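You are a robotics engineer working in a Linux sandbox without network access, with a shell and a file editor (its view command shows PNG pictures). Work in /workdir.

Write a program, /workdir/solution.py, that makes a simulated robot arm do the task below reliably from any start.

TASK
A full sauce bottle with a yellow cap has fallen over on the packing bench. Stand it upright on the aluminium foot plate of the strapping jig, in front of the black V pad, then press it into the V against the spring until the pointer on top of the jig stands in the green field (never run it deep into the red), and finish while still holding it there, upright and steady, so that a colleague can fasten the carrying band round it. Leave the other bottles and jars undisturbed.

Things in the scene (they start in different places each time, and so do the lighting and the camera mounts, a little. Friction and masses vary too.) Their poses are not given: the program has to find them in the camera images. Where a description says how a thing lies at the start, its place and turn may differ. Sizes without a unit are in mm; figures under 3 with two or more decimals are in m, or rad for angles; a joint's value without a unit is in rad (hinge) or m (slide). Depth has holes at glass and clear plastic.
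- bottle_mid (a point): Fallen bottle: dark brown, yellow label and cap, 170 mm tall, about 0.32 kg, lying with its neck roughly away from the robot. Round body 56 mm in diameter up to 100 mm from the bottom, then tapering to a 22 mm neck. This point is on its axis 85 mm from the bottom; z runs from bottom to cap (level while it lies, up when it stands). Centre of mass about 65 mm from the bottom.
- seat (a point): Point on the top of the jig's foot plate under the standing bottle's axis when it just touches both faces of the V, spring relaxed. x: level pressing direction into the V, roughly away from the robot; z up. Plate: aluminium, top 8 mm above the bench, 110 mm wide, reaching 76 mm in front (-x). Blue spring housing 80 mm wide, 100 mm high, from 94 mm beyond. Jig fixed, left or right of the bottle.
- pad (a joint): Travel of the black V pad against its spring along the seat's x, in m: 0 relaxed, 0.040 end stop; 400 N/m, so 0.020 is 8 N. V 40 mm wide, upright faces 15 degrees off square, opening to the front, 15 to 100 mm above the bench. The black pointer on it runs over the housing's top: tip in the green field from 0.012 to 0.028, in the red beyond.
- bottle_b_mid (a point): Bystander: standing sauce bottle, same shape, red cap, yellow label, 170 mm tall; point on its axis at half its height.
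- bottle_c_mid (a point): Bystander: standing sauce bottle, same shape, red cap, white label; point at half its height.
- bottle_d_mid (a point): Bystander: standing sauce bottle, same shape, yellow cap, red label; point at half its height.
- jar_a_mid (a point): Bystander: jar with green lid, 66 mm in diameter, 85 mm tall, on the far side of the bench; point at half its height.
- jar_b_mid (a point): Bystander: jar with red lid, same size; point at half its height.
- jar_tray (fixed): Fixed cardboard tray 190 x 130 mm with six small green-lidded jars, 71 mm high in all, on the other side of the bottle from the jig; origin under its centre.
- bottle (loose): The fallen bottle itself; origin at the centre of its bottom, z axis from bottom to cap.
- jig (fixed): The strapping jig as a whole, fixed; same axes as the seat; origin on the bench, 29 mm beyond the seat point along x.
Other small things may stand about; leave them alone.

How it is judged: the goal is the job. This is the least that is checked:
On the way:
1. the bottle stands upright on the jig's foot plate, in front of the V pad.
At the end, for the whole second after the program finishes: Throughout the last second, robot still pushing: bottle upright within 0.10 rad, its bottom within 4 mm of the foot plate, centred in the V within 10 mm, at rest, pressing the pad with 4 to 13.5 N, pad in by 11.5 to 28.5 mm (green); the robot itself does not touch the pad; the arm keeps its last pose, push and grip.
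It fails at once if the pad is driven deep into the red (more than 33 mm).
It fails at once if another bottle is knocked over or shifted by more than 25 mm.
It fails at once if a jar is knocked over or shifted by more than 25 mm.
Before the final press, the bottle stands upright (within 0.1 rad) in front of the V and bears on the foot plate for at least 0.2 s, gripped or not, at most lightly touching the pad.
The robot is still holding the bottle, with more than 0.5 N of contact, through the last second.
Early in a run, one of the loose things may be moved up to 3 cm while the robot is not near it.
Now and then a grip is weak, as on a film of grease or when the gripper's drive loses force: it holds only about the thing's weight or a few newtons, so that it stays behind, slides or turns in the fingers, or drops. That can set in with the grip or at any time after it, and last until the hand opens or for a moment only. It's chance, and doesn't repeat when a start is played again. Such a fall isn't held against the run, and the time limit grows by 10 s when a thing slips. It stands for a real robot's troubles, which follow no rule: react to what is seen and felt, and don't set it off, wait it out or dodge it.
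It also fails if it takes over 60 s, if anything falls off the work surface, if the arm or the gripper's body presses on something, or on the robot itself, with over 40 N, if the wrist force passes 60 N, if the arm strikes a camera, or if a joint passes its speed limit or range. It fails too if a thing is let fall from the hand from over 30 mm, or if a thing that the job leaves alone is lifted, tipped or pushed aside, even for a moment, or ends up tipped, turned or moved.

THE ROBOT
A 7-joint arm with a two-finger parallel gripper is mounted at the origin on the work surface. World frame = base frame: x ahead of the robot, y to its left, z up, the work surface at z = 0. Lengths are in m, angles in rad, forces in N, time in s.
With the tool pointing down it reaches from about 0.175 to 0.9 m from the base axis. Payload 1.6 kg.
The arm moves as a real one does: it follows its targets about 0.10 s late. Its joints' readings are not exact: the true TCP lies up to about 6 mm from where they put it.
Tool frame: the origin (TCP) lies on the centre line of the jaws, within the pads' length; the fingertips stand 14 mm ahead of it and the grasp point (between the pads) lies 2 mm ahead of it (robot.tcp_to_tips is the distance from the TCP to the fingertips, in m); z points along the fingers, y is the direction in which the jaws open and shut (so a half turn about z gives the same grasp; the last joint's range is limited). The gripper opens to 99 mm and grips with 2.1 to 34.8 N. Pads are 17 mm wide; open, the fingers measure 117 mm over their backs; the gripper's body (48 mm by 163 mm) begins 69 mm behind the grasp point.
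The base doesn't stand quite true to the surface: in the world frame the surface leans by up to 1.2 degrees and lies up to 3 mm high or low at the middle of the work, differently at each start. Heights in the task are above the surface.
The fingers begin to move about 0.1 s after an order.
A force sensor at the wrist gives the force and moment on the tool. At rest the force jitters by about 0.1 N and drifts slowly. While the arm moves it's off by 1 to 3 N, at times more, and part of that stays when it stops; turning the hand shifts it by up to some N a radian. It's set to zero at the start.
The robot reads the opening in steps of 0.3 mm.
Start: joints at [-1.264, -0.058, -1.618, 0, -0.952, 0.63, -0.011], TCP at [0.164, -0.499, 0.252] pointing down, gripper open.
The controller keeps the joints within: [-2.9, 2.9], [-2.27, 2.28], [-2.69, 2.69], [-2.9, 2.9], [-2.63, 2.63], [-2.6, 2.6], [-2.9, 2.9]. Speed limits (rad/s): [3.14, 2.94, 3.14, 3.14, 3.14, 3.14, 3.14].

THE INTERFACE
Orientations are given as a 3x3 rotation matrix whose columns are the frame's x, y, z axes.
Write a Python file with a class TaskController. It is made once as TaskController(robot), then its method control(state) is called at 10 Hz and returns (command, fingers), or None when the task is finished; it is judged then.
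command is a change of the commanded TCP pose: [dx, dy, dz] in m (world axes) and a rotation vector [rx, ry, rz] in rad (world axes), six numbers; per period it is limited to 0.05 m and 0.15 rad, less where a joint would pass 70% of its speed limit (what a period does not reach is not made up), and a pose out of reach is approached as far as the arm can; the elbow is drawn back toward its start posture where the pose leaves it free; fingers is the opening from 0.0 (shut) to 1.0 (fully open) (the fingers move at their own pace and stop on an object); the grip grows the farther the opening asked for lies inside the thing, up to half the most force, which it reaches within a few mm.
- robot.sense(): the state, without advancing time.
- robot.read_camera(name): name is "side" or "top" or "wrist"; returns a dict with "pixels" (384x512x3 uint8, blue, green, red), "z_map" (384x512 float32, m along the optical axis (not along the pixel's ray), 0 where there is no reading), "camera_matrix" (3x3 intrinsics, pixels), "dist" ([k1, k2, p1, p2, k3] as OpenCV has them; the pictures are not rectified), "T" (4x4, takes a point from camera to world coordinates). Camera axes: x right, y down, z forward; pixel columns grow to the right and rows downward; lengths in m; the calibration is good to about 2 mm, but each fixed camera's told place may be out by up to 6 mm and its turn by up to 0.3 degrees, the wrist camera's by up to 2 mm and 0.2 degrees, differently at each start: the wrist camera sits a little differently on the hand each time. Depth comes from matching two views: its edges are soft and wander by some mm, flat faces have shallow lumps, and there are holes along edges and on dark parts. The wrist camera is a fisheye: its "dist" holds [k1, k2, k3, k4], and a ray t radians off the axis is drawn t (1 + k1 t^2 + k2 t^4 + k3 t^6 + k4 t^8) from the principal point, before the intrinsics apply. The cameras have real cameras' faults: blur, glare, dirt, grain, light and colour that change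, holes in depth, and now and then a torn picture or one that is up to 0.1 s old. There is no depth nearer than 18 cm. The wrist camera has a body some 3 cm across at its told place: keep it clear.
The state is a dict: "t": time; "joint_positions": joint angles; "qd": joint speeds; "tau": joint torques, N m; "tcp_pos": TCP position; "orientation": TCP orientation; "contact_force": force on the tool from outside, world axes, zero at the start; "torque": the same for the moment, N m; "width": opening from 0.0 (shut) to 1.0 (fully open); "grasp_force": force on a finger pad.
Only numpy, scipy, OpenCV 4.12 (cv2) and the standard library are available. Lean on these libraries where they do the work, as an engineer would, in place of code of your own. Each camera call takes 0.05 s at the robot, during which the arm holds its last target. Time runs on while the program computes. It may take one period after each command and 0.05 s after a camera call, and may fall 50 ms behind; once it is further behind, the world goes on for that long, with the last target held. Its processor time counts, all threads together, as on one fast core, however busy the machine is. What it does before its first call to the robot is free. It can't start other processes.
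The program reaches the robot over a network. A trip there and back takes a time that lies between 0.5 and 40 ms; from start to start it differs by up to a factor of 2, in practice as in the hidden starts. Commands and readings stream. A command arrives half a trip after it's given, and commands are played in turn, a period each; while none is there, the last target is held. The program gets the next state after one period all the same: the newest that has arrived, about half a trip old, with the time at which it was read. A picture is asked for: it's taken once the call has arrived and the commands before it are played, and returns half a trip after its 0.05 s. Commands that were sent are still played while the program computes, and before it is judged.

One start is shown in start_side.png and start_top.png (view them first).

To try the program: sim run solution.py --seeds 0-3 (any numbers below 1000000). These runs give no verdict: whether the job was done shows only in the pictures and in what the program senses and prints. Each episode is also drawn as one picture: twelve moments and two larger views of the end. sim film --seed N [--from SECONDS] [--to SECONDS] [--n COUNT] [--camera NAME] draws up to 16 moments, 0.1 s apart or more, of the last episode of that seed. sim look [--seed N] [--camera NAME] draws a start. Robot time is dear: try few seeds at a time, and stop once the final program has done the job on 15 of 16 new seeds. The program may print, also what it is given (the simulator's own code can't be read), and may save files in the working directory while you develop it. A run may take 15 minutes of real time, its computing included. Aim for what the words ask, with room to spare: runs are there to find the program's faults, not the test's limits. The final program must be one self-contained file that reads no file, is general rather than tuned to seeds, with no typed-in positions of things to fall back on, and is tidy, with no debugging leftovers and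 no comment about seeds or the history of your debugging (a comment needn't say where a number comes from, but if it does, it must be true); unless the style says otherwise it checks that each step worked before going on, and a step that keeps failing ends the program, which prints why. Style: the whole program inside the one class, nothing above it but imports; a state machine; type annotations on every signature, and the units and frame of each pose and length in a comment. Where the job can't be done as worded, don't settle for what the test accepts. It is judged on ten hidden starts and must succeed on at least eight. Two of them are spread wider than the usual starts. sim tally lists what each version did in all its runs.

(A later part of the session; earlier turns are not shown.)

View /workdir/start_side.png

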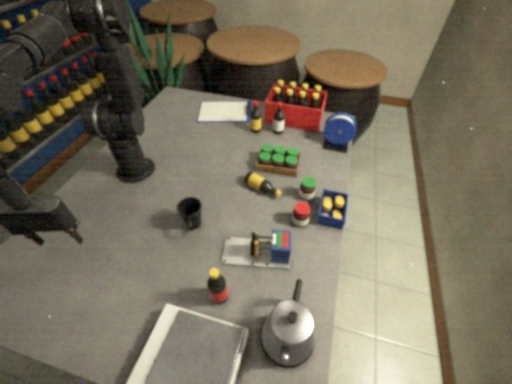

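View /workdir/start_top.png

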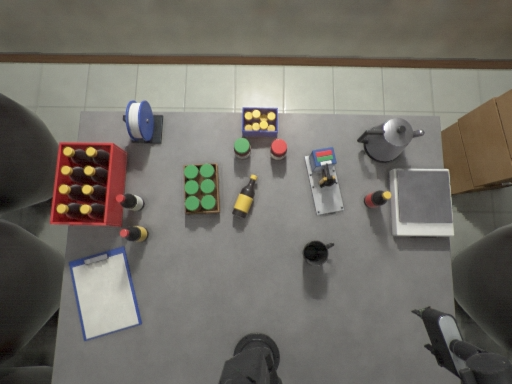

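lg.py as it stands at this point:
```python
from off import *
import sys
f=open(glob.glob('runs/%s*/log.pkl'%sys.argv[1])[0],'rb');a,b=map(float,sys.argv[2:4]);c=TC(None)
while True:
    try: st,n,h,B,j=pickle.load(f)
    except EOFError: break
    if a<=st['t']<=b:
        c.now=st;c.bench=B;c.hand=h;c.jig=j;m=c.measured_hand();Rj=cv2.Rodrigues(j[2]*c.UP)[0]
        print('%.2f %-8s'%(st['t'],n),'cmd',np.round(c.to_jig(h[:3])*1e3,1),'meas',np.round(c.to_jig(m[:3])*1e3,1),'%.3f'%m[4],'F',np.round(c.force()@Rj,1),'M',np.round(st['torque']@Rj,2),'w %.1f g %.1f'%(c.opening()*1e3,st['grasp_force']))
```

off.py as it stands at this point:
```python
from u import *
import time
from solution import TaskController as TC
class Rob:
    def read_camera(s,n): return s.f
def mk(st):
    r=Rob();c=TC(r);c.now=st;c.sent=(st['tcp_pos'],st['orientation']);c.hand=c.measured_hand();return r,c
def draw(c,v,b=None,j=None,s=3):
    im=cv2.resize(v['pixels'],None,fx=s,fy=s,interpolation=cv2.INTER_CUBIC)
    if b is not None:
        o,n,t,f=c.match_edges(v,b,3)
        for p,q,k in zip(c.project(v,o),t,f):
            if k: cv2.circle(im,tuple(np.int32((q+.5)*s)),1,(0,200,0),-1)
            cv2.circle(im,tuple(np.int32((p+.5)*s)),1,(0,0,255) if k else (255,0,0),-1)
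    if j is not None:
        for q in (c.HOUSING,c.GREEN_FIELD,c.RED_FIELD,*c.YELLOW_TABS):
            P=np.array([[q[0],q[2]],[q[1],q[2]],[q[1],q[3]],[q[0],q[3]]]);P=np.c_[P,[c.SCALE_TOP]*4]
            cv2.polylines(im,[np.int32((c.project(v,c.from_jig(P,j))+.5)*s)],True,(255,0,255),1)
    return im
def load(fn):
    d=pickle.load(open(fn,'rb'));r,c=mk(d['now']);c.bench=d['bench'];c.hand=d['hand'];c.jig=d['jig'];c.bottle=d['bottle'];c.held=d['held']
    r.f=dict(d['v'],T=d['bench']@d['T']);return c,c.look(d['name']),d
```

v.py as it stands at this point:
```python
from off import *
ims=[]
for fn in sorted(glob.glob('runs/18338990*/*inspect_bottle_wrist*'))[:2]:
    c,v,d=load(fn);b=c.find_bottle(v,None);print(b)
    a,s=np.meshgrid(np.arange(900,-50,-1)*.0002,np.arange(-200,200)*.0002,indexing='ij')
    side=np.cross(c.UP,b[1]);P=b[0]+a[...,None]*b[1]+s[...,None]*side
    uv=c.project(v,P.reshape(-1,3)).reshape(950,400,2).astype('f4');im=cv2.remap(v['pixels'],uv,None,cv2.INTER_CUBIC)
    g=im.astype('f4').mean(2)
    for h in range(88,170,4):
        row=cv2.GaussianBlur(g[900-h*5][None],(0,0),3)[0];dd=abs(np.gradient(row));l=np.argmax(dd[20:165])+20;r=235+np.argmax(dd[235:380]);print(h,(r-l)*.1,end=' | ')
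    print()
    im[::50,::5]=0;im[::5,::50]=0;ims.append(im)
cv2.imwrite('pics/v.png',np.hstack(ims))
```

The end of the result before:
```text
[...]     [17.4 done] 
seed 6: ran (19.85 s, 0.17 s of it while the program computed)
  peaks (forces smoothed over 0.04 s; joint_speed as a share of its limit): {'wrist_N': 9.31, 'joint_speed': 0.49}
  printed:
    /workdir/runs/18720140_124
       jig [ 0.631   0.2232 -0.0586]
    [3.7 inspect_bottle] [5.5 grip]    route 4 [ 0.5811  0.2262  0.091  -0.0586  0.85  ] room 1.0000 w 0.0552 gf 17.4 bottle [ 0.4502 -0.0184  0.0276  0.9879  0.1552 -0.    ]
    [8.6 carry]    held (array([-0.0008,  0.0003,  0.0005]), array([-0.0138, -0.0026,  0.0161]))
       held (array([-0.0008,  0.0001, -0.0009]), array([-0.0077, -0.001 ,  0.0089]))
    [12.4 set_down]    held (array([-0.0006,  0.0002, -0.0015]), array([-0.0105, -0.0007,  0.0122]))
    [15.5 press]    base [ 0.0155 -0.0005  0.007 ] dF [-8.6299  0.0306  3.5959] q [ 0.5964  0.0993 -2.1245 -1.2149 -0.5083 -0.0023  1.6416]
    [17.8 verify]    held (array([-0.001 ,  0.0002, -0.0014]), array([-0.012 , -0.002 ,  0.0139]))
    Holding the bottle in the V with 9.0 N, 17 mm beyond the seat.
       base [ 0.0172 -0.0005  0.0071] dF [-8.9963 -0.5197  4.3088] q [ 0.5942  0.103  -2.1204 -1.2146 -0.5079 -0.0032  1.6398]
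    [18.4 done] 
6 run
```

```bash
cd /workdir; export OMP_NUM_THREADS=1; python3 lg.py 18675218 6.5 10; echo; python3 lg.py 18674989_982 7.6 11.8; echo; python3 lg.py 18675057 14 21.5;echo;  python3 lg.py 18703665 14 18; ls pics; ls runs/18675057*
cat > v.py <<'E'
from off import *
ims=[]
for fn in sorted(glob.glob('runs/18675057*/*wrist*'))[6:18]:
    c,v,d=load(fn)
    b,s=c.fit_bottle(v,c.bottle if c.held is None else c.carried_bottle(),c.held is None);print(fn,s,c.to_jig(b[0]),b[1],c.find_bottle(v,c.grip_point(c.bottle)))
    ims.append(draw(c,v,b,s=3)[250:800,570:970])
cv2.imwrite('pics/v.png',np.vstack([np.hstack(ims[k:k+4]) for k in range(0,12,4)]))
E
python3 v.py
```

View /workdir/pics/v.png

```text
6.56 grip     cmd [-37.9 244.9  38.4] meas [-37.9 244.   60.3] -0.721 F [-0.8  0.2  0. ] M [ 0.02 -0.37  0.  ] w 85.0 g 0.0
6.66 grip     cmd [-38.  244.9  31.9] meas [-38.3 244.3  48.5] -0.722 F [-0.6  0.9 -0.7] M [ 0.03 -0.38  0.  ] w 85.0 g 0.0
6.76 grip     cmd [-38.  245.   29.7] meas [-38.5 244.5  38.7] -0.722 F [ 0.1  0.4 -0.4] M [ 0.02 -0.39  0.  ] w 85.0 g 0.0
6.86 grip     cmd [-38.  245.   29.7] meas [-38.6 244.6  32.3] -0.722 F [-0.9  0.4 -1.2] M [ 0.03 -0.39  0.  ] w 85.0 g 0.0
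6.96 grip     cmd [-38.  245.   29.7] meas [-38.4 244.6  29.9] -0.721 F [-0.9  0.1 -0.6] M [ 0.02 -0.39  0.01] w 85.0 g 0.0
7.06 grip     cmd [-38.  245.   29.7] meas [-38.  244.6  29.9] -0.720 F [-0.7 -0.3 -0.1] M [ 0.02 -0.37  0.01] w 85.0 g 0.0
7.16 grip     cmd [-38.  245.   29.7] meas [-37.6 244.5  30.3] -0.719 F [-0.8 -0.4 -0.3] M [ 0.02 -0.38  0.  ] w 85.0 g 0.0
7.26 grip     cmd [-38.  245.   29.7] meas [-37.5 244.5  30.3] -0.719 F [-0.6 -0.4 -0.3] M [ 0.02 -0.37  0.01] w 85.0 g 0.0
7.36 grip     cmd [-38.  245.   29.7] meas [-37.6 244.6  30.3] -0.719 F [-0.8 -0.3 -0.5] M [ 0.02 -0.38  0.  ] w 70.6 g 0.0
7.46 grip     cmd [-38.  245.   29.7] meas [-37.7 244.6  30.2] -0.719 F [-0.7 -0.7  0. ] M [-0.04 -0.35  0.05] w 55.2 g 17.4
7.56 grip     cmd [-38.  245.   29.7] meas [-37.7 244.6  30.2] -0.719 F [-0.5 -0.8  0.2] M [-0.06 -0.36  0.07] w 55.2 g 17.4
7.66 carry    cmd [-38.  245.   38.7] meas [-37.7 244.6  30.2] -0.719 F [-0.3 -1.1  0.5] M [-0.1  -0.35  0.1 ] w 55.2 g 12.1
7.76 carry    cmd [-38.  245.   56.7] meas [-37.8 244.6  30.6] -0.719 F [-1.  -0.8 -2. ] M [-0.07 -0.51  0.07] w 55.2 g 11.5
7.86 carry    cmd [-38.  245.   65.7] meas [-39.1 244.9  37.7] -0.723 F [-1.4 -1.6 -2.1] M [-0.06 -0.5   0.07] w 55.2 g 11.5
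7.96 release  cmd [-38.  245.   65.7] meas [-40.1 245.   54.8] -0.727 F [-2.1 -2.   8.8] M [-0.32  0.66  0.21] w 46.2 g 11.7
8.06 release  cmd [-38.  245.   65.7] meas [-37.1 244.4  69.3] -0.717 F [ 0.3 -0.2  2.5] M [ 0.09 -0.16 -0.04] w 9.7 g 0.9
8.16 release  cmd [-38.  245.   65.7] meas [-35.8 244.3  70.6] -0.712 F [-0.7 -0.3  0.9] M [ 0.02 -0.22 -0.  ] w 1.0 g 0.6
8.26 release  cmd [-38.  245.   65.7] meas [-38.4 244.6  69.8] -0.723 F [-0.7  0.1 12.9] M [-0.09  1.14  0.03] w 0.3 g 6.7
8.36 release  cmd [-38.  245.   65.7] meas [-39.2 244.7  69.7] -0.726 F [-0.3 -0.5 13.9] M [-0.09  1.3   0.03] w 0.3 g 7.1
8.46 release  cmd [-38.  245.   65.7] meas [-38.6 244.6  68.6] -0.723 F [-1.2 -0.3  4.6] M [0.03 0.29 0.02] w 15.1 g 2.5
8.56 release  cmd [-38.  245.   65.7] meas [-38.  244.6  66.8] -0.720 F [-0.1 -0.1 -0.8] M [ 0.02 -0.4  -0.  ] w 40.5 g 0.0
8.66 release  cmd [-38.  245.   65.7] meas [-38.  244.7  65.9] -0.720 F [-0.5  0.3 -0.6] M [ 0.02 -0.39 -0.01] w 67.3 g 0.0
8.76 release  cmd [-38.  245.   69.6] meas [-38.  244.6  65.8] -0.720 F [-0.6  0.3 -0.5] M [ 0.02 -0.38 -0.01] w 82.6 g 0.0
8.86 release  cmd [-38.  245.   80.7] meas [-38.  244.6  66. ] -0.720 F [-0.6  0.2 -0.9] M [ 0.03 -0.39 -0.  ] w 85.0 g 0.0
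8.96 release  cmd [-38.  245.   96.7] meas [-38.6 244.8  69.1] -0.722 F [ 0.2 -0.2 -1.3] M [ 0.02 -0.41  0.  ] w 85.0 g 0.0
9.06 release  cmd [-38.  245.  114.6] meas [-39.1 245.1  79.4] -0.724 F [-0.2  0.9 -1.3] M [ 0.03 -0.4  -0.  ] w 85.0 g 0.0
9.16 release  cmd [-38.  245.  130.6] meas [-38.3 244.9  96.1] -0.721 F [-0.3 -0.2 -0.4] M [ 0.02 -0.39 -0.  ] w 85.0 g 0.0
9.26 release  cmd [-38.  245.  141.7] meas [-37.4 244.6 115.1] -0.718 F [-1.2 -0.  -0.2] M [ 0.01 -0.37  0.01] w 85.0 g 0.0
9.36 release  cmd [-38.  245.  145.7] meas [-37.  244.5 131.6] -0.716 F [-1.4 -0.   0.6] M [ 0.02 -0.36 -0.  ] w 85.0 g 0.0
9.46 release  cmd [-38.  245.  145.7] meas [-36.9 244.5 142.6] -0.715 F [-0.9 -0.4  0.4] M [ 0.02 -0.34  0.01] w 85.0 g 0.0
9.56 release  cmd [-38.  245.  145.7] meas [-37.2 244.5 146.5] -0.717 F [-0.4 -0.6  0.6] M [ 0.02 -0.36 -0.  ] w 85.0 g 0.0
9.66 release  cmd [-38.  245.  145.7] meas [-37.6 244.6 146.4] -0.719 F [-0.6 -0.1 -0.3] M [ 0.02 -0.38  0.  ] w 85.0 g 0.0
9.76 inspect_bottle cmd [-38.7 246.2 145.6] meas [-38.  244.6 145.9] -0.721 F [-0.5 -0.1 -0. ] M [ 0.02 -0.38 -0.  ] w 85.0 g 0.0
9.92 inspect_bottle cmd [-40.7 249.9 145.6] meas [-38.4 244.7 145.4] -0.720 F [-0.5 -0.1 -0.1] M [ 0.02 -0.37  0.  ] w 85.0 g 0.0

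7.67 grip     cmd [ -63.9 -212.7   29.4] meas [ -64.2 -213.2   32.4] -0.722 F [ 2.3  0.6 -0.7] M [ 0.08 -0.47 -0.01] w 85.0 g 0.0
7.78 grip     cmd [ -63.9 -212.7   29.4] meas [ -64.2 -213.1   29.7] -0.722 F [ 2.5  0.1 -0.9] M [ 0.09 -0.47 -0.01] w 85.0 g 0.0
7.88 grip     cmd [ -63.9 -212.7   29.4] meas [ -63.9 -213.    29.6] -0.720 F [ 2.8  0.6 -0.6] M [ 0.09 -0.47 -0.02] w 85.0 g 0.0
7.97 grip     cmd [ -63.9 -212.7   29.4] meas [ -63.7 -213.    29.9] -0.720 F [ 2.3  0.7 -0.7] M [ 0.09 -0.46 -0.01] w 85.0 g 0.0
8.07 grip     cmd [ -63.9 -212.7   29.4] meas [ -63.6 -212.9   30.1] -0.719 F [ 2.4  0.6 -0.7] M [ 0.1  -0.46 -0.02] w 85.0 g 0.0
8.18 grip     cmd [ -63.9 -212.7   29.4] meas [ -63.5 -212.9   30.1] -0.719 F [ 2.3  0.6 -0.7] M [ 0.09 -0.46 -0.02] w 72.3 g 0.0
8.28 grip     cmd [ -63.9 -212.7   29.4] meas [ -63.5 -212.8   30. ] -0.719 F [ 2.3  1.  -0.5] M [ 0.12 -0.43 -0.04] w 55.2 g 17.4
8.38 grip     cmd [ -63.9 -212.7   29.4] meas [ -63.5 -212.8   30. ] -0.719 F [2.6 1.1 0.1] M [ 0.13 -0.39 -0.03] w 55.2 g 17.4
8.47 carry    cmd [ -63.9 -212.7   38.4] meas [ -63.5 -212.8   30. ] -0.719 F [2.7 1.3 0.5] M [ 0.14 -0.36 -0.09] w 55.2 g 17.4
8.57 carry    cmd [ -63.9 -212.7   56.4] meas [ -63.5 -212.9   30.2] -0.719 F [ 1.7  0.4 -3.7] M [ 0.13 -0.71 -0.01] w 55.2 g 17.4
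8.68 carry    cmd [ -63.9 -212.7   65.4] meas [ -64.7 -213.1   36.1] -0.723 F [ 2.4 -0.1 -4. ] M [ 0.13 -0.74 -0.01] w 55.2 g 17.4
8.78 release  cmd [ -63.9 -212.7   65.4] meas [ -65.8 -213.4   52.7] -0.727 F [ 3.7  0.6 10.7] M [-0.2   0.83  0.02] w 48.5 g 18.3
8.88 release  cmd [ -63.9 -212.7   65.4] meas [ -61.4 -212.7   65.2] -0.711 F [ 3.2  0.4 -1.9] M [ 0.16 -0.83 -0.  ] w 44.8 g 15.6
8.97 release  cmd [ -63.9 -212.7   65.4] meas [ -61.6 -212.8   68.3] -0.712 F [ 2.3  0.  -3.3] M [ 0.14 -0.79 -0.  ] w 44.8 g 15.5
9.07 release  cmd [ -63.9 -212.7   65.4] meas [ -62.8 -212.9   66.4] -0.716 F [ 2.1 -0.1 -3.3] M [ 0.14 -0.84 -0.01] w 44.8 g 15.5
9.31 release  cmd [ -63.9 -212.7   65.4] meas [ -64.2 -213.2   64.7] -0.720 F [ 1.9  0.4 -2.2] M [ 0.13 -0.69 -0.01] w 44.8 g 15.6
9.41 release  cmd [ -63.9 -212.7   65.4] meas [ -64.3 -213.2   63.1] -0.700 F [ 2.   0.8 -2.8] M [ 0.14 -0.71 -0.01] w 44.8 g 15.6
9.51 release  cmd [ -63.9 -212.7   65.4] meas [ -64.3 -213.3   61.8] -0.645 F [ 2.3 -0.1 -3.2] M [ 0.14 -0.71 -0.  ] w 44.8 g 15.6
9.61 release  cmd [ -63.9 -212.7   65.4] meas [ -64.6 -213.3   62.5] -0.560 F [ 2.8 -0.3 -3.7] M [ 0.12 -0.68 -0.01] w 44.8 g 15.5
9.71 release  cmd [ -63.9 -212.7   65.4] meas [ -64.9 -213.3   64.5] -0.462 F [ 1.8 -0.1 -2.3] M [ 0.09 -0.54 -0.  ] w 44.5 g 15.5
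9.81 release  cmd [ -63.9 -212.7   65.4] meas [ -65.3 -213.4   66.6] -0.371 F [ 2.9 -1.1 -0.1] M [-0.02 -0.36  0.02] w 43.5 g 13.2
9.91 release  cmd [ -66.8 -214.    70.2] meas [ -66.8 -214.    70.2] -0.309 F [-1.5 -1.5 13.2] M [-0.32  0.84  0.03] w 9.4 g 10.4
10.01 release  cmd [ -66.8 -214.    69.2] meas [ -66.4 -213.8   71.9] -0.279 F [ 2.1 -0.1  1.4] M [ 0.02 -0.23 -0.01] w 1.3 g 0.9
10.11 release  cmd [ -66.8 -214.    66.3] meas [ -66.6 -214.    73. ] -0.296 F [ 1.2 -0.1  0. ] M [ 0.03 -0.19 -0.01] w 0.3 g 0.0
10.21 release  cmd [ -65.7 -214.1   71.1] meas [ -65.7 -214.1   71.1] -0.310 F [ 2.5  1.7 30.4] M [-0.07  1.23 -0.07] w 0.3 g 15.2
10.31 release  cmd [ -65.7 -214.1   71.1] meas [ -65.6 -214.1   71.1] -0.312 F [ 1.2  1.  27.8] M [-0.08  1.31 -0.06] w 0.3 g 13.9
10.41 release  cmd [ -65.7 -214.1   71.1] meas [ -65.6 -214.1   71.6] -0.313 F [ 0.3  0.6 10.7] M [ 0.05  0.51 -0.06] w 0.3 g 5.4
10.51 release  cmd [ -65.7 -214.1   71.1] meas [ -65.5 -214.2   71.3] -0.312 F [ 1.7 -0.   3.5] M [ 0.07 -0.09 -0.02] w 13.0 g 1.7
10.61 release  cmd [ -65.7 -214.1   71.1] meas [ -65.6 -214.3   70.5] -0.312 F [1.6 0.3 0. ] M [ 0.05 -0.23 -0.01] w 38.1 g 0.0
10.71 release  cmd [ -65.7 -214.1   71.1] meas [ -66.1 -214.5   70. ] -0.313 F [ 1.7  0.2 -0.2] M [ 0.05 -0.24 -0.  ] w 64.9 g 0.0
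10.81 release  cmd [ -65.7 -214.1   75.1] meas [ -66.  -214.5   70.3] -0.312 F [ 1.8 -0.1 -0.3] M [ 0.04 -0.24 -0.01] w 82.3 g 0.0
10.91 release  cmd [ -65.7 -214.1   86.2] meas [ -65.7 -214.5   71.1] -0.310 F [ 1.6  0.3 -0.1] M [ 0.06 -0.24 -0.01] w 84.7 g 0.0
11.01 release  cmd [ -65.7 -214.1  102.2] meas [ -66.4 -214.6   74.2] -0.312 F [ 1.5  0.5 -0.5] M [ 0.05 -0.25 -0.01] w 85.0 g 0.0
11.11 release  cmd [ -65.7 -214.1  120. ] meas [ -66.7 -214.7   84.2] -0.313 F [ 1.5  0.1 -0.9] M [ 0.04 -0.24 -0.01] w 85.0 g 0.0
11.21 release  cmd [ -65.7 -214.1  136.1] meas [ -65.8 -214.7  100.5] -0.310 F [ 1.2 -0.3 -0.3] M [ 0.05 -0.24 -0.01] w 85.0 g 0.0
11.31 release  cmd [ -65.7 -214.1  147.2] meas [ -64.9 -214.7  119.1] -0.307 F [ 1.2 -0.  -0.2] M [ 0.04 -0.23 -0.01] w 85.0 g 0.0
11.41 release  cmd [ -65.7 -214.1  151.1] meas [ -64.4 -214.7  135.9] -0.305 F [ 1.7  0.7 -0.6] M [ 0.04 -0.23 -0.01] w 85.0 g 0.0
11.51 release  cmd [ -65.7 -214.1  151.1] meas [ -64.3 -214.8  147.4] -0.305 F [ 2.4  0.8 -0.1] M [ 0.04 -0.22 -0.01] w 85.0 g 0.0
11.61 release  cmd [ -65.7 -214.1  151.1] meas [ -64.6 -214.7  151.9] -0.306 F [1.8 0.2 0.1] M [ 0.05 -0.23 -0.02] w 85.0 g 0.0
11.71 release  cmd [ -65.7 -214.1  151.1] meas [ -65.3 -214.7  151.8] -0.308 F [ 2.3  0.4 -0.3] M [ 0.04 -0.25 -0.01] w 85.0 g 0.0

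14.05 set_down cmd [-18.2   0.   88.1] meas [-18.1  -0.5  87.7] 1.101 F [-0.5  0.5 -3.7] M [-0.01  1.11  0.02] w 55.2 g 17.4
14.15 set_down cmd [-18.2   0.   85.6] meas [-18.   -0.6  88.1] 1.102 F [-0.4  0.5 -3.6] M [-0.01  1.12  0.01] w 55.2 g 17.4
14.25 set_down cmd [-18.2   0.   83.1] meas [-18.   -0.2  88.4] 1.102 F [-0.4  0.5 -3.5] M [-0.    1.1   0.01] w 55.2 g 17.4
14.35 set_down cmd [-18.2   0.   83.1] meas [-17.9   0.2  87. ] 1.103 F [-0.6  0.4 -3.5] M [-0.    1.1   0.03] w 55.2 g 17.4
14.45 set_down cmd [-18.2   0.   83.1] meas [-18.2  -0.1  83.7] 1.102 F [-0.6  0.4 -3.7] M [0.   1.15 0.03] w 55.2 g 17.4
14.55 set_down cmd [-18.2   0.   83.1] meas [-18.4  -0.5  82.3] 1.101 F [-0.7  0.3 -3.9] M [-0.01  1.15  0.01] w 55.2 g 17.4
14.65 set_down cmd [-18.2   0.   82.4] meas [-18.3  -0.3  82.8] 1.102 F [-0.3  0.7 -3.2] M [0.   1.12 0.02] w 55.2 g 17.4
14.75 set_down cmd [-18.2   0.   81.7] meas [-18.2  -0.1  83.2] 1.102 F [-0.2  0.4 -3.6] M [-0.01  1.12  0.02] w 55.2 g 17.4
14.85 set_down cmd [-18.2   0.   81. ] meas [-18.1   0.1  83.2] 1.103 F [-0.6  0.5 -3.7] M [0.   1.11 0.02] w 55.2 g 17.4
14.95 set_down cmd [-18.2   0.   80.3] meas [-18.1   0.   82.3] 1.102 F [-0.7  0.3 -3.6] M [-0.    1.12  0.02] w 55.2 g 17.4
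15.05 set_down cmd [-18.2   0.   79.6] meas [-18.2  -0.1  81.3] 1.102 F [-0.8  0.7 -3.4] M [0.   1.12 0.02] w 55.2 g 17.4
15.15 set_down cmd [-18.2   0.   78.9] meas [-18.2  -0.2  80.5] 1.102 F [-1.   0.7 -3.3] M [0.   1.12 0.02] w 55.2 g 17.4
15.25 set_down cmd [-18.2   0.   78.2] meas [-18.2  -0.1  79.8] 1.102 F [-1.   0.6 -3.5] M [0.01 1.12 0.02] w 55.2 g 17.4
15.35 set_down cmd [-18.2   0.   77.5] meas [-18.2  -0.1  79.1] 1.102 F [-0.8  0.7 -3.3] M [0.   1.12 0.02] w 55.2 g 17.4
15.45 set_down cmd [-18.2   0.   76.8] meas [-18.2  -0.1  78.4] 1.102 F [-0.5  0.5 -2.9] M [-0.    1.13  0.02] w 55.2 g 17.4
15.55 set_down cmd [-18.2   0.   76.1] meas [-18.2  -0.1  77.7] 1.102 F [-0.8  0.8 -2.9] M [0.01 1.13 0.03] w 55.2 g 17.4
15.65 set_down cmd [-18.2   0.   75.4] meas [-18.1  -0.2  77. ] 1.102 F [-0.7  0.8 -3.1] M [0.   1.12 0.03] w 55.2 g 17.4
15.75 set_down cmd [-18.2   0.   74.7] meas [-18.2  -0.2  76.3] 1.102 F [-0.9  0.6 -3.2] M [0.01 1.12 0.02] w 55.2 g 17.4
15.85 set_down cmd [-18.2   0.   74. ] meas [-18.2  -0.1  75.7] 1.102 F [-1.   0.8 -3.2] M [0.   1.12 0.02] w 55.2 g 17.4
15.95 set_down cmd [-18.2   0.   73.3] meas [-18.2  -0.1  74.9] 1.102 F [-0.6  0.7 -3.1] M [0.01 1.11 0.02] w 55.2 g 17.4
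16.05 set_down cmd [-18.2   0.   72.6] meas [-18.2  -0.1  74.2] 1.102 F [-0.9  0.6 -2.9] M [0.01 1.12 0.03] w 55.2 g 17.4
16.15 set_down cmd [-18.2   0.   74.1] meas [-17.9  -0.1  74.1] 1.103 F [-1.4  0.4 -1. ] M [0.04 0.86 0.02] w 55.2 g 17.4
16.25 set_down cmd [-18.2   0.   74.1] meas [-17.7  -0.1  74.1] 1.104 F [-1.2  0.2  0. ] M [ 0.03  0.75 -0.  ] w 55.2 g 17.4
16.35 set_down cmd [-18.2   0.   74.1] meas [-17.9   0.1  74.2] 1.103 F [-0.1  0.4 -2.2] M [-0.    0.97 -0.01] w 55.2 g 17.4
16.45 set_down cmd [-18.2   0.   74.1] meas [-18.2   0.3  74.1] 1.102 F [-0.5  0.6 -3.3] M [0.01 1.08 0.02] w 55.2 g 17.4
16.55 set_down cmd [-18.2   0.   74.1] meas [-18.2   0.2  74.2] 1.102 F [-0.3  0.5 -3.4] M [0.   1.12 0.02] w 55.2 g 17.4
16.71 set_down cmd [-18.2   0.   74.1] meas [-18.2   0.1  74.3] 1.102 F [-0.5  0.5 -3.5] M [-0.    1.12  0.02] w 55.2 g 17.4
16.87 set_down cmd [-18.2   0.   74.1] meas [-18.2  -0.   74.4] 1.102 F [-0.6  0.2 -3.4] M [0.   1.12 0.02] w 55.2 g 17.4
17.02 release  cmd [-18.2   0.   74.1] meas [-18.2  -0.1  74.4] 1.102 F [-0.4  0.4 -3.6] M [-0.    1.12  0.02] w 55.2 g 17.4
17.12 release  cmd [-18.2   0.   74.1] meas [-18.2  -0.2  74.3] 1.102 F [-0.6  0.4 -3.8] M [-0.    1.12  0.01] w 55.2 g 17.4
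17.23 release  cmd [-18.2   0.   74.1] meas [-18.3  -0.3  74.1] 1.102 F [-0.6  0.6 -3.6] M [0.01 1.1  0.03] w 55.2 g 17.4
17.32 release  cmd [-18.2   0.   74.1] meas [-18.3  -0.4  74.1] 1.102 F [-0.6  0.5 -3.6] M [0.   1.11 0.02] w 55.2 g 17.4
17.48 release  cmd [-18.2   0.   79.3] meas [-18.2  -0.2  74.2] 1.102 F [-0.5  0.4 -3.9] M [-0.01  1.12  0.03] w 55.2 g 17.4
17.64 release  cmd [-18.2   0.   84.5] meas [-17.6   0.   76.3] 1.113 F [-1.2  0.  -3.9] M [-0.    1.24  0.02] w 55.2 g 17.4
17.74 release  cmd [-18.2   0.   84.5] meas [-16.3   0.7  83.6] 1.173 F [-0.2 -0.3 -3.4] M [0.01 1.05 0.04] w 55.2 g 17.4
17.84 release  cmd [-18.2   0.   84.5] meas [-18.1   0.3  83.6] 1.225 F [-0.5  0.7 -2.5] M [0.   1.1  0.03] w 55.2 g 17.4
17.94 release  cmd [-18.2   0.   84.5] meas [-19.6  -0.7  80. ] 1.232 F [-1.  -0.1 -4.9] M [-0.02  1.32 -0.01] w 55.2 g 17.4
18.04 release  cmd [-18.2   0.   84.5] meas [-18.5  -0.5  83.5] 1.239 F [-0.5 -0.3 -3. ] M [0.   1.16 0.01] w 55.2 g 17.4
18.14 release  cmd [-18.2   0.   84.5] meas [-17.9   0.1  86. ] 1.242 F [-0.4  0.8 -3.2] M [0.   1.16 0.03] w 55.2 g 17.4
18.24 release  cmd [-18.2   0.   84.5] meas [-17.8   0.1  86.2] 1.242 F [-0.4  1.  -3.1] M [0.01 1.18 0.03] w 55.2 g 17.4
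18.34 release  cmd [-18.2   0.   84.5] meas [-17.8  -0.1  85.9] 1.242 F [-0.3  0.7 -3.3] M [0.01 1.18 0.03] w 55.2 g 17.4
18.44 release  cmd [-18.2   0.   84.5] meas [-18.   -0.2  85.3] 1.241 F [-0.8  0.8 -3. ] M [0.01 1.19 0.03] w 55.2 g 17.4
18.54 release  cmd [-18.2   0.   83.8] meas [-18.1  -0.3  84.9] 1.241 F [-0.8  0.7 -3.5] M [0.   1.18 0.02] w 55.2 g 17.4
18.64 release  cmd [-18.2   0.   83.1] meas [-18.1  -0.2  84.8] 1.241 F [-0.8  0.8 -3.3] M [-0.    1.18  0.03] w 55.2 g 17.4
18.74 release  cmd [-18.2   0.   82.4] meas [-18.1  -0.2  84.3] 1.241 F [-0.6  1.  -3.4] M [0.   1.18 0.03] w 55.2 g 17.4
18.84 release  cmd [-18.2   0.   81.7] meas [-18.2  -0.1  83.3] 1.240 F [-0.4  0.9 -3.5] M [0.   1.18 0.02] w 55.2 g 17.4
18.94 release  cmd [-18.2   0.   81. ] meas [-18.2  -0.2  82.5] 1.240 F [-0.7  1.  -3.5] M [0.   1.19 0.02] w 55.2 g 17.4
19.04 release  cmd [-18.2   0.   80.3] meas [-18.2  -0.2  81.8] 1.240 F [-0.9  0.6 -3.5] M [0.   1.19 0.03] w 55.2 g 17.4
19.14 release  cmd [-18.2   0.   79.6] meas [-18.2  -0.1  81.2] 1.241 F [-0.8  0.6 -3.6] M [-0.    1.18  0.02] w 55.2 g 17.4
19.24 release  cmd [-18.2   0.   78.9] meas [-18.2  -0.1  80.5] 1.241 F [-0.8  0.5 -3.3] M [-0.    1.19  0.02] w 55.2 g 17.4
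19.34 release  cmd [-18.2   0.   78.2] meas [-18.2  -0.1  79.9] 1.241 F [-0.6  0.5 -3.4] M [-0.    1.18  0.02] w 55.2 g 17.4
19.44 release  cmd [-18.2   0.   77.5] meas [-18.2  -0.1  79.2] 1.241 F [-0.4  0.6 -3.8] M [-0.01  1.19  0.02] w 55.2 g 17.4
19.54 release  cmd [-18.2   0.   76.8] meas [-18.2  -0.1  78.5] 1.241 F [-0.7  0.7 -3.7] M [-0.    1.19  0.02] w 55.2 g 17.4
19.64 release  cmd [-18.2   0.   76.1] meas [-18.2  -0.1  77.8] 1.241 F [-0.8  0.4 -3.6] M [0.   1.19 0.03] w 55.2 g 17.4
19.74 release  cmd [-18.2   0.   75.4] meas [-18.1  -0.1  77.1] 1.241 F [-0.8  0.4 -3.5] M [0.   1.18 0.02] w 55.2 g 17.4
19.84 release  cmd [-18.2   0.   74.7] meas [-18.2  -0.1  76.4] 1.241 F [-0.7  0.2 -3.4] M [0.   1.19 0.03] w 55.2 g 17.4
19.94 release  cmd [-18.2   0.   74. ] meas [-18.2  -0.1  75.7] 1.241 F [-0.6  0.8 -3.8] M [-0.    1.19  0.01] w 55.2 g 17.4
20.04 release  cmd [-18.2   0.   73.3] meas [-18.   -0.1  75.4] 1.242 F [-1.   0.5 -1.9] M [-0.02  0.95 -0.  ] w 55.2 g 17.4
20.14 release  cmd [-18.2   0.   75.3] meas [-17.8  -0.1  75.3] 1.243 F [-1.4  0.3 -0.1] M [-0.03  0.71 -0.03] w 55.2 g 17.4
20.24 release  cmd [-18.2   0.   75.3] meas [-17.6  -0.1  75.3] 1.244 F [-1.9  0.2  0.5] M [-0.03  0.62 -0.02] w 55.2 g 17.4
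20.34 release  cmd [-18.2   0.   75.3] meas [-17.9   0.3  75.5] 1.242 F [-0.4 -0.1 -2.5] M [-0.03  0.96 -0.01] w 55.2 g 17.4
20.44 release  cmd [-18.2   0.   75.3] meas [-17.7   0.4  76.6] 1.243 F [-0.6  0.4  0.3] M [-0.01  0.55  0.01] w 69.9 g 0.0
20.54 release  cmd [-21.9  -0.   76.6] meas [-17.7   0.3  76.7] 1.243 F [-0.4  0.3 -0.2] M [-0.    0.55  0.02] w 83.3 g 0.0
20.64 release  cmd [-32.4   0.   80.2] meas [-18.4   0.   76.3] 1.242 F [-0.3  0.7  0.1] M [-0.01  0.54  0.01] w 85.0 g 0.0
20.74 release  cmd [-47.6   0.   85.4] meas [-22.5  -0.5  76.4] 1.240 F [0.  0.8 0.3] M [-0.    0.55  0.02] w 85.0 g 0.0
20.84 release  cmd [-64.4  -0.   91.2] meas [-32.5  -1.   79.4] 1.240 F [-0.6 -0.  -0.1] M [-0.    0.55  0.01] w 85.0 g 0.0
20.94 release  cmd [-79.6   0.   96.4] meas [-47.3  -0.6  85. ] 1.240 F [-0.4 -0.7  0.2] M [-0.    0.55  0.01] w 85.0 g 0.0
21.04 release  cmd [-90.1   0.  100. ] meas [-63.8   0.1  91.5] 1.241 F [-1.2  1.6  1.4] M [-0.01  0.55  0.02] w 85.0 g 0.0
21.14 release  cmd [-93.9   0.  101.3] meas [-78.8   0.7  97.3] 1.241 F [-1.4 -0.4  0.4] M [0.   0.55 0.01] w 85.0 g 0.0
21.24 release  cmd [-93.9   0.  101.3] meas [-89.4   1.2 101.3] 1.241 F [-2.   1.4 -0. ] M [-0.    0.55  0.01] w 85.0 g 0.0
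21.34 release  cmd [-93.9   0.  101.3] meas [-93.7   1.3 102.7] 1.241 F [-0.9  0.6  0.4] M [-0.    0.54  0.01] w 85.0 g 0.0
21.44 release  cmd [-93.9   0.  101.3] meas [-94.    0.3 102.1] 1.241 F [-0.4  0.3  0.1] M [0.   0.55 0.02] w 85.0 g 0.0

14.07 set_down cmd [-17.9  -0.   75.4] meas [-17.5  -0.   75.4] 1.103 F [-2.  -1.4 -2.3] M [ 0.06  0.86 -0.12] w 55.2 g 17.4
14.18 set_down cmd [-17.9  -0.   75.4] meas [-17.3  -0.   75.3] 1.104 F [-2.3 -0.8 -1.3] M [ 0.12  0.74 -0.08] w 55.2 g 17.4
14.28 set_down cmd [-17.9  -0.   75.4] meas [-17.5  -0.2  75.4] 1.102 F [-1.  -0.7 -3.5] M [ 0.11  0.92 -0.06] w 55.2 g 17.4
14.38 set_down cmd [-17.9  -0.   75.4] meas [-17.7  -0.6  75.5] 1.101 F [-1.4 -1.1 -4.6] M [ 0.07  1.06 -0.09] w 55.2 g 17.4
14.47 press    cmd [-16.4   0.   75.3] meas [-17.8  -0.5  75.4] 1.101 F [-1.5 -1.3 -4.7] M [ 0.04  1.08 -0.13] w 55.2 g 17.4
14.63 press    cmd [-14.9   0.   75.3] meas [-17.8  -0.4  75.4] 1.101 F [-1.5 -1.4 -3.8] M [ 0.03  0.97 -0.16] w 55.2 g 17.4
14.73 press    cmd [-13.4   0.   75.3] meas [-17.   -0.3  75.4] 1.101 F [-2.1 -0.9 -3.1] M [ 0.08  0.97 -0.12] w 55.2 g 17.4
14.83 press    cmd [-11.9   0.   75.3] meas [-15.3  -0.4  75.3] 1.101 F [-2.2 -1.4 -2.4] M [ 0.06  0.91 -0.12] w 55.2 g 17.4
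14.93 press    cmd [-10.4   0.   75.3] meas [-13.6  -0.3  75.3] 1.101 F [-2.3 -1.4 -2.5] M [ 0.05  0.89 -0.14] w 55.2 g 17.4
15.03 press    cmd [-8.9  0.  75.3] meas [-12.   -0.2  75.3] 1.101 F [-2.3 -0.7 -2.5] M [ 0.06  0.88 -0.11] w 55.2 g 17.4
15.13 press    cmd [-7.4  0.  75.3] meas [-10.5  -0.1  75.3] 1.101 F [-2.4 -1.2 -2.7] M [ 0.06  0.92 -0.13] w 55.2 g 17.4
15.23 press    cmd [-5.9  0.  75.3] meas [-8.9  0.  75.3] 1.101 F [-2.8 -1.2 -2.9] M [ 0.07  0.93 -0.13] w 55.2 g 17.4
15.33 press    cmd [-4.4  0.  75.2] meas [-7.4  0.1 75.3] 1.101 F [-1.9 -1.  -3.8] M [ 0.07  0.97 -0.1 ] w 55.2 g 17.4
15.43 press    cmd [-2.9  0.  75.2] meas [-5.9  0.1 75.3] 1.101 F [-2.4 -0.8 -3.5] M [ 0.08  1.02 -0.09] w 55.2 g 17.4
15.53 press    cmd [-1.4  0.  75.2] meas [-4.4  0.1 75.3] 1.101 F [-3.2 -0.7 -3.1] M [ 0.09  0.99 -0.07] w 55.2 g 17.4
15.63 press    cmd [ 0.1  0.  75.2] meas [-2.9  0.1 75.3] 1.101 F [-3.7 -0.9 -2.9] M [ 0.13  1.01 -0.03] w 55.2 g 17.4
15.73 press    cmd [ 1.6  0.  75.2] meas [-1.5  0.2 75.3] 1.101 F [-4.2 -0.5 -2.5] M [ 0.15  1.02 -0.  ] w 55.2 g 17.4
15.83 press    cmd [ 3.1  0.  75.2] meas [ 0.   0.2 75.3] 1.101 F [-4.4 -0.2 -1.9] M [0.18 1.01 0.07] w 55.2 g 17.4
15.93 press    cmd [ 4.6  0.  75.2] meas [ 1.5  0.2 75.2] 1.101 F [-5.9  0.1 -1.5] M [0.21 1.02 0.08] w 55.2 g 17.4
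16.03 press    cmd [ 6.1  0.  75.3] meas [ 3.   0.2 75.2] 1.101 F [-6.   0.4 -1.4] M [0.23 1.02 0.13] w 55.2 g 17.4
16.13 press    cmd [ 7.6  0.  75.3] meas [ 4.5  0.2 75.2] 1.101 F [-6.4  0.3 -1.2] M [0.25 1.05 0.16] w 55.2 g 17.4
16.23 press    cmd [ 9.1  0.  75.3] meas [ 6.   0.2 75.3] 1.101 F [-6.9  0.8 -1.4] M [0.28 1.08 0.2 ] w 55.2 g 17.4
16.33 press    cmd [10.6  0.  75.3] meas [ 7.5  0.2 75.2] 1.101 F [-7.3  0.5 -0.7] M [0.27 1.07 0.2 ] w 55.2 g 17.4
16.43 press    cmd [12.1  0.  75.4] meas [ 8.9  0.2 75.2] 1.101 F [-7.5  0.5 -0.9] M [0.28 1.08 0.21] w 55.2 g 17.4
16.53 press    cmd [13.6  0.  75.4] meas [10.4  0.2 75.2] 1.101 F [-8.3  0.7 -0.3] M [0.28 1.07 0.23] w 55.2 g 17.4
16.63 press    cmd [15.1  0.  75.5] meas [11.8  0.2 75.2] 1.101 F [-9.3  1.1  0.2] M [0.28 1.07 0.27] w 55.2 g 17.4
16.73 press    cmd [16.6  0.  75.5] meas [13.3  0.3 75.2] 1.101 F [-9.7  1.2  0.3] M [0.3  1.09 0.26] w 55.2 g 17.4
16.83 verify   cmd [16.6  0.  75.5] meas [14.7  0.3 75.2] 1.101 F [-10.8   0.6   0.9] M [0.29 1.08 0.23] w 55.2 g 17.4
16.93 verify   cmd [16.6  0.  75.5] meas [16.1  0.3 75.2] 1.101 F [-10.7   1.    1.2] M [0.29 1.08 0.25] w 55.2 g 17.4
17.03 verify   cmd [16.6  0.  75.5] meas [16.4  0.3 75.2] 1.101 F [-11.    0.9   1.2] M [0.3  1.07 0.25] w 55.2 g 17.4
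17.13 verify   cmd [16.6  0.  75.5] meas [16.4  0.3 75.2] 1.101 F [-11.1   1.1   1.3] M [0.31 1.04 0.27] w 55.2 g 17.4
17.23 verify   cmd [16.6  0.  75.5] meas [16.4  0.2 75.2] 1.101 F [-11.1   1.1   1.4] M [0.33 1.03 0.28] w 55.2 g 17.4
17.39 done     cmd [16.6  0.  75.5] meas [16.4  0.3 75.2] 1.101 F [-11.1   1.3   1.5] M [0.34 1.02 0.3 ] w 55.2 g 17.4
film_15_0.png
film_17_0.png
film_17_1.png
film_23_1.png
film_23_2.png
film_23_3.png
film_23_4.png
film_23_5.png
film_23_6.png
film_2_0.png
film_3_0.png
look_1.png
look_2.png
look_3.png
look_4.png
t.png
v.png
01_survey_top.pkl
02_inspect_jig_wrist.pkl
03_inspect_jig_wrist.pkl
04_inspect_jig_top.pkl
05_inspect_bottle_wrist.pkl
06_inspect_bottle_wrist.pkl
07_grip_wrist.pkl
08_carry_wrist.pkl
09_carry_wrist.pkl
10_carry_wrist.pkl
11_carry_wrist.pkl
12_set_down_wrist.pkl
13_set_down_wrist.pkl
14_set_down_wrist.pkl
15_release_wrist.pkl
16_release_wrist.pkl
17_inspect_bottle_wrist.pkl
18_inspect_bottle_wrist.pkl
19_inspect_bottle_wrist.pkl
20_search_wrist.pkl
21_inspect_bottle_wrist.pkl
22_inspect_bottle_wrist.pkl
23_inspect_bottle_wrist.pkl
24_search_wrist.pkl
25_inspect_bottle_wrist.pkl
26_inspect_bottle_wrist.pkl
27_inspect_bottle_wrist.pkl
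28_search_wrist.pkl
29_search_top.pkl
30_inspect_bottle_wrist.pkl
31_inspect_bottle_wrist.pkl
32_inspect_bottle_wrist.pkl
33_search_wrist.pkl
log.pkl
runs/18675057_260/09_carry_wrist.pkl 0.390625 [-0.063   0.0006  0.0203] [ 0.1689 -0.0473  0.9844] None
runs/18675057_260/10_carry_wrist.pkl 0.5076923076923077 [-0.0606  0.0013  0.0204] [ 0.1405 -0.0475  0.9888] None
runs/18675057_260/11_carry_wrist.pkl 0.7205882352941176 [-0.0481  0.0009  0.0245] [ 0.0047 -0.0085  0.9999] None
runs/18675057_260/12_set_down_wrist.pkl 0.6176470588235294 [-0.024   0.0017  0.0034] [ 0.0983 -0.0365  0.9944] None
runs/18675057_260/13_set_down_wrist.pkl 0.53125 [-0.0317  0.0005  0.0027] [ 0.1739 -0.0407  0.9838] None
runs/18675057_260/14_set_down_wrist.pkl 0.5606060606060606 [-0.0285  0.0013  0.0029] [ 0.1445 -0.0467  0.9883] None
runs/18675057_260/15_release_wrist.pkl 0.5230769230769231 [-0.0303  0.0004  0.0023] [ 0.1621 -0.0431  0.9857] None
runs/18675057_260/16_release_wrist.pkl 0.5606060606060606 [-0.0274  0.0013  0.0027] [ 0.131  -0.0446  0.9903] None
runs/18675057_260/17_inspect_bottle_wrist.pkl 0.8095238095238095 [-0.0027  0.0015  0.0054] [0. 0. 1.] None
runs/18675057_260/18_inspect_bottle_wrist.pkl 0.7976190476190477 [-0.0027  0.0012  0.0048] [0. 0. 1.] None
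runs/18675057_260/19_inspect_bottle_wrist.pkl 0.7976190476190477 [-0.0026  0.0012  0.0047] [0. 0. 1.] None
runs/18675057_260/20_search_wrist.pkl 0.8181818181818182 [-0.0028 -0.0053  0.0093] [0. 0. 1.] [[0.6128 0.2613 0.0095]
 [0.     0.     1.    ]]
```

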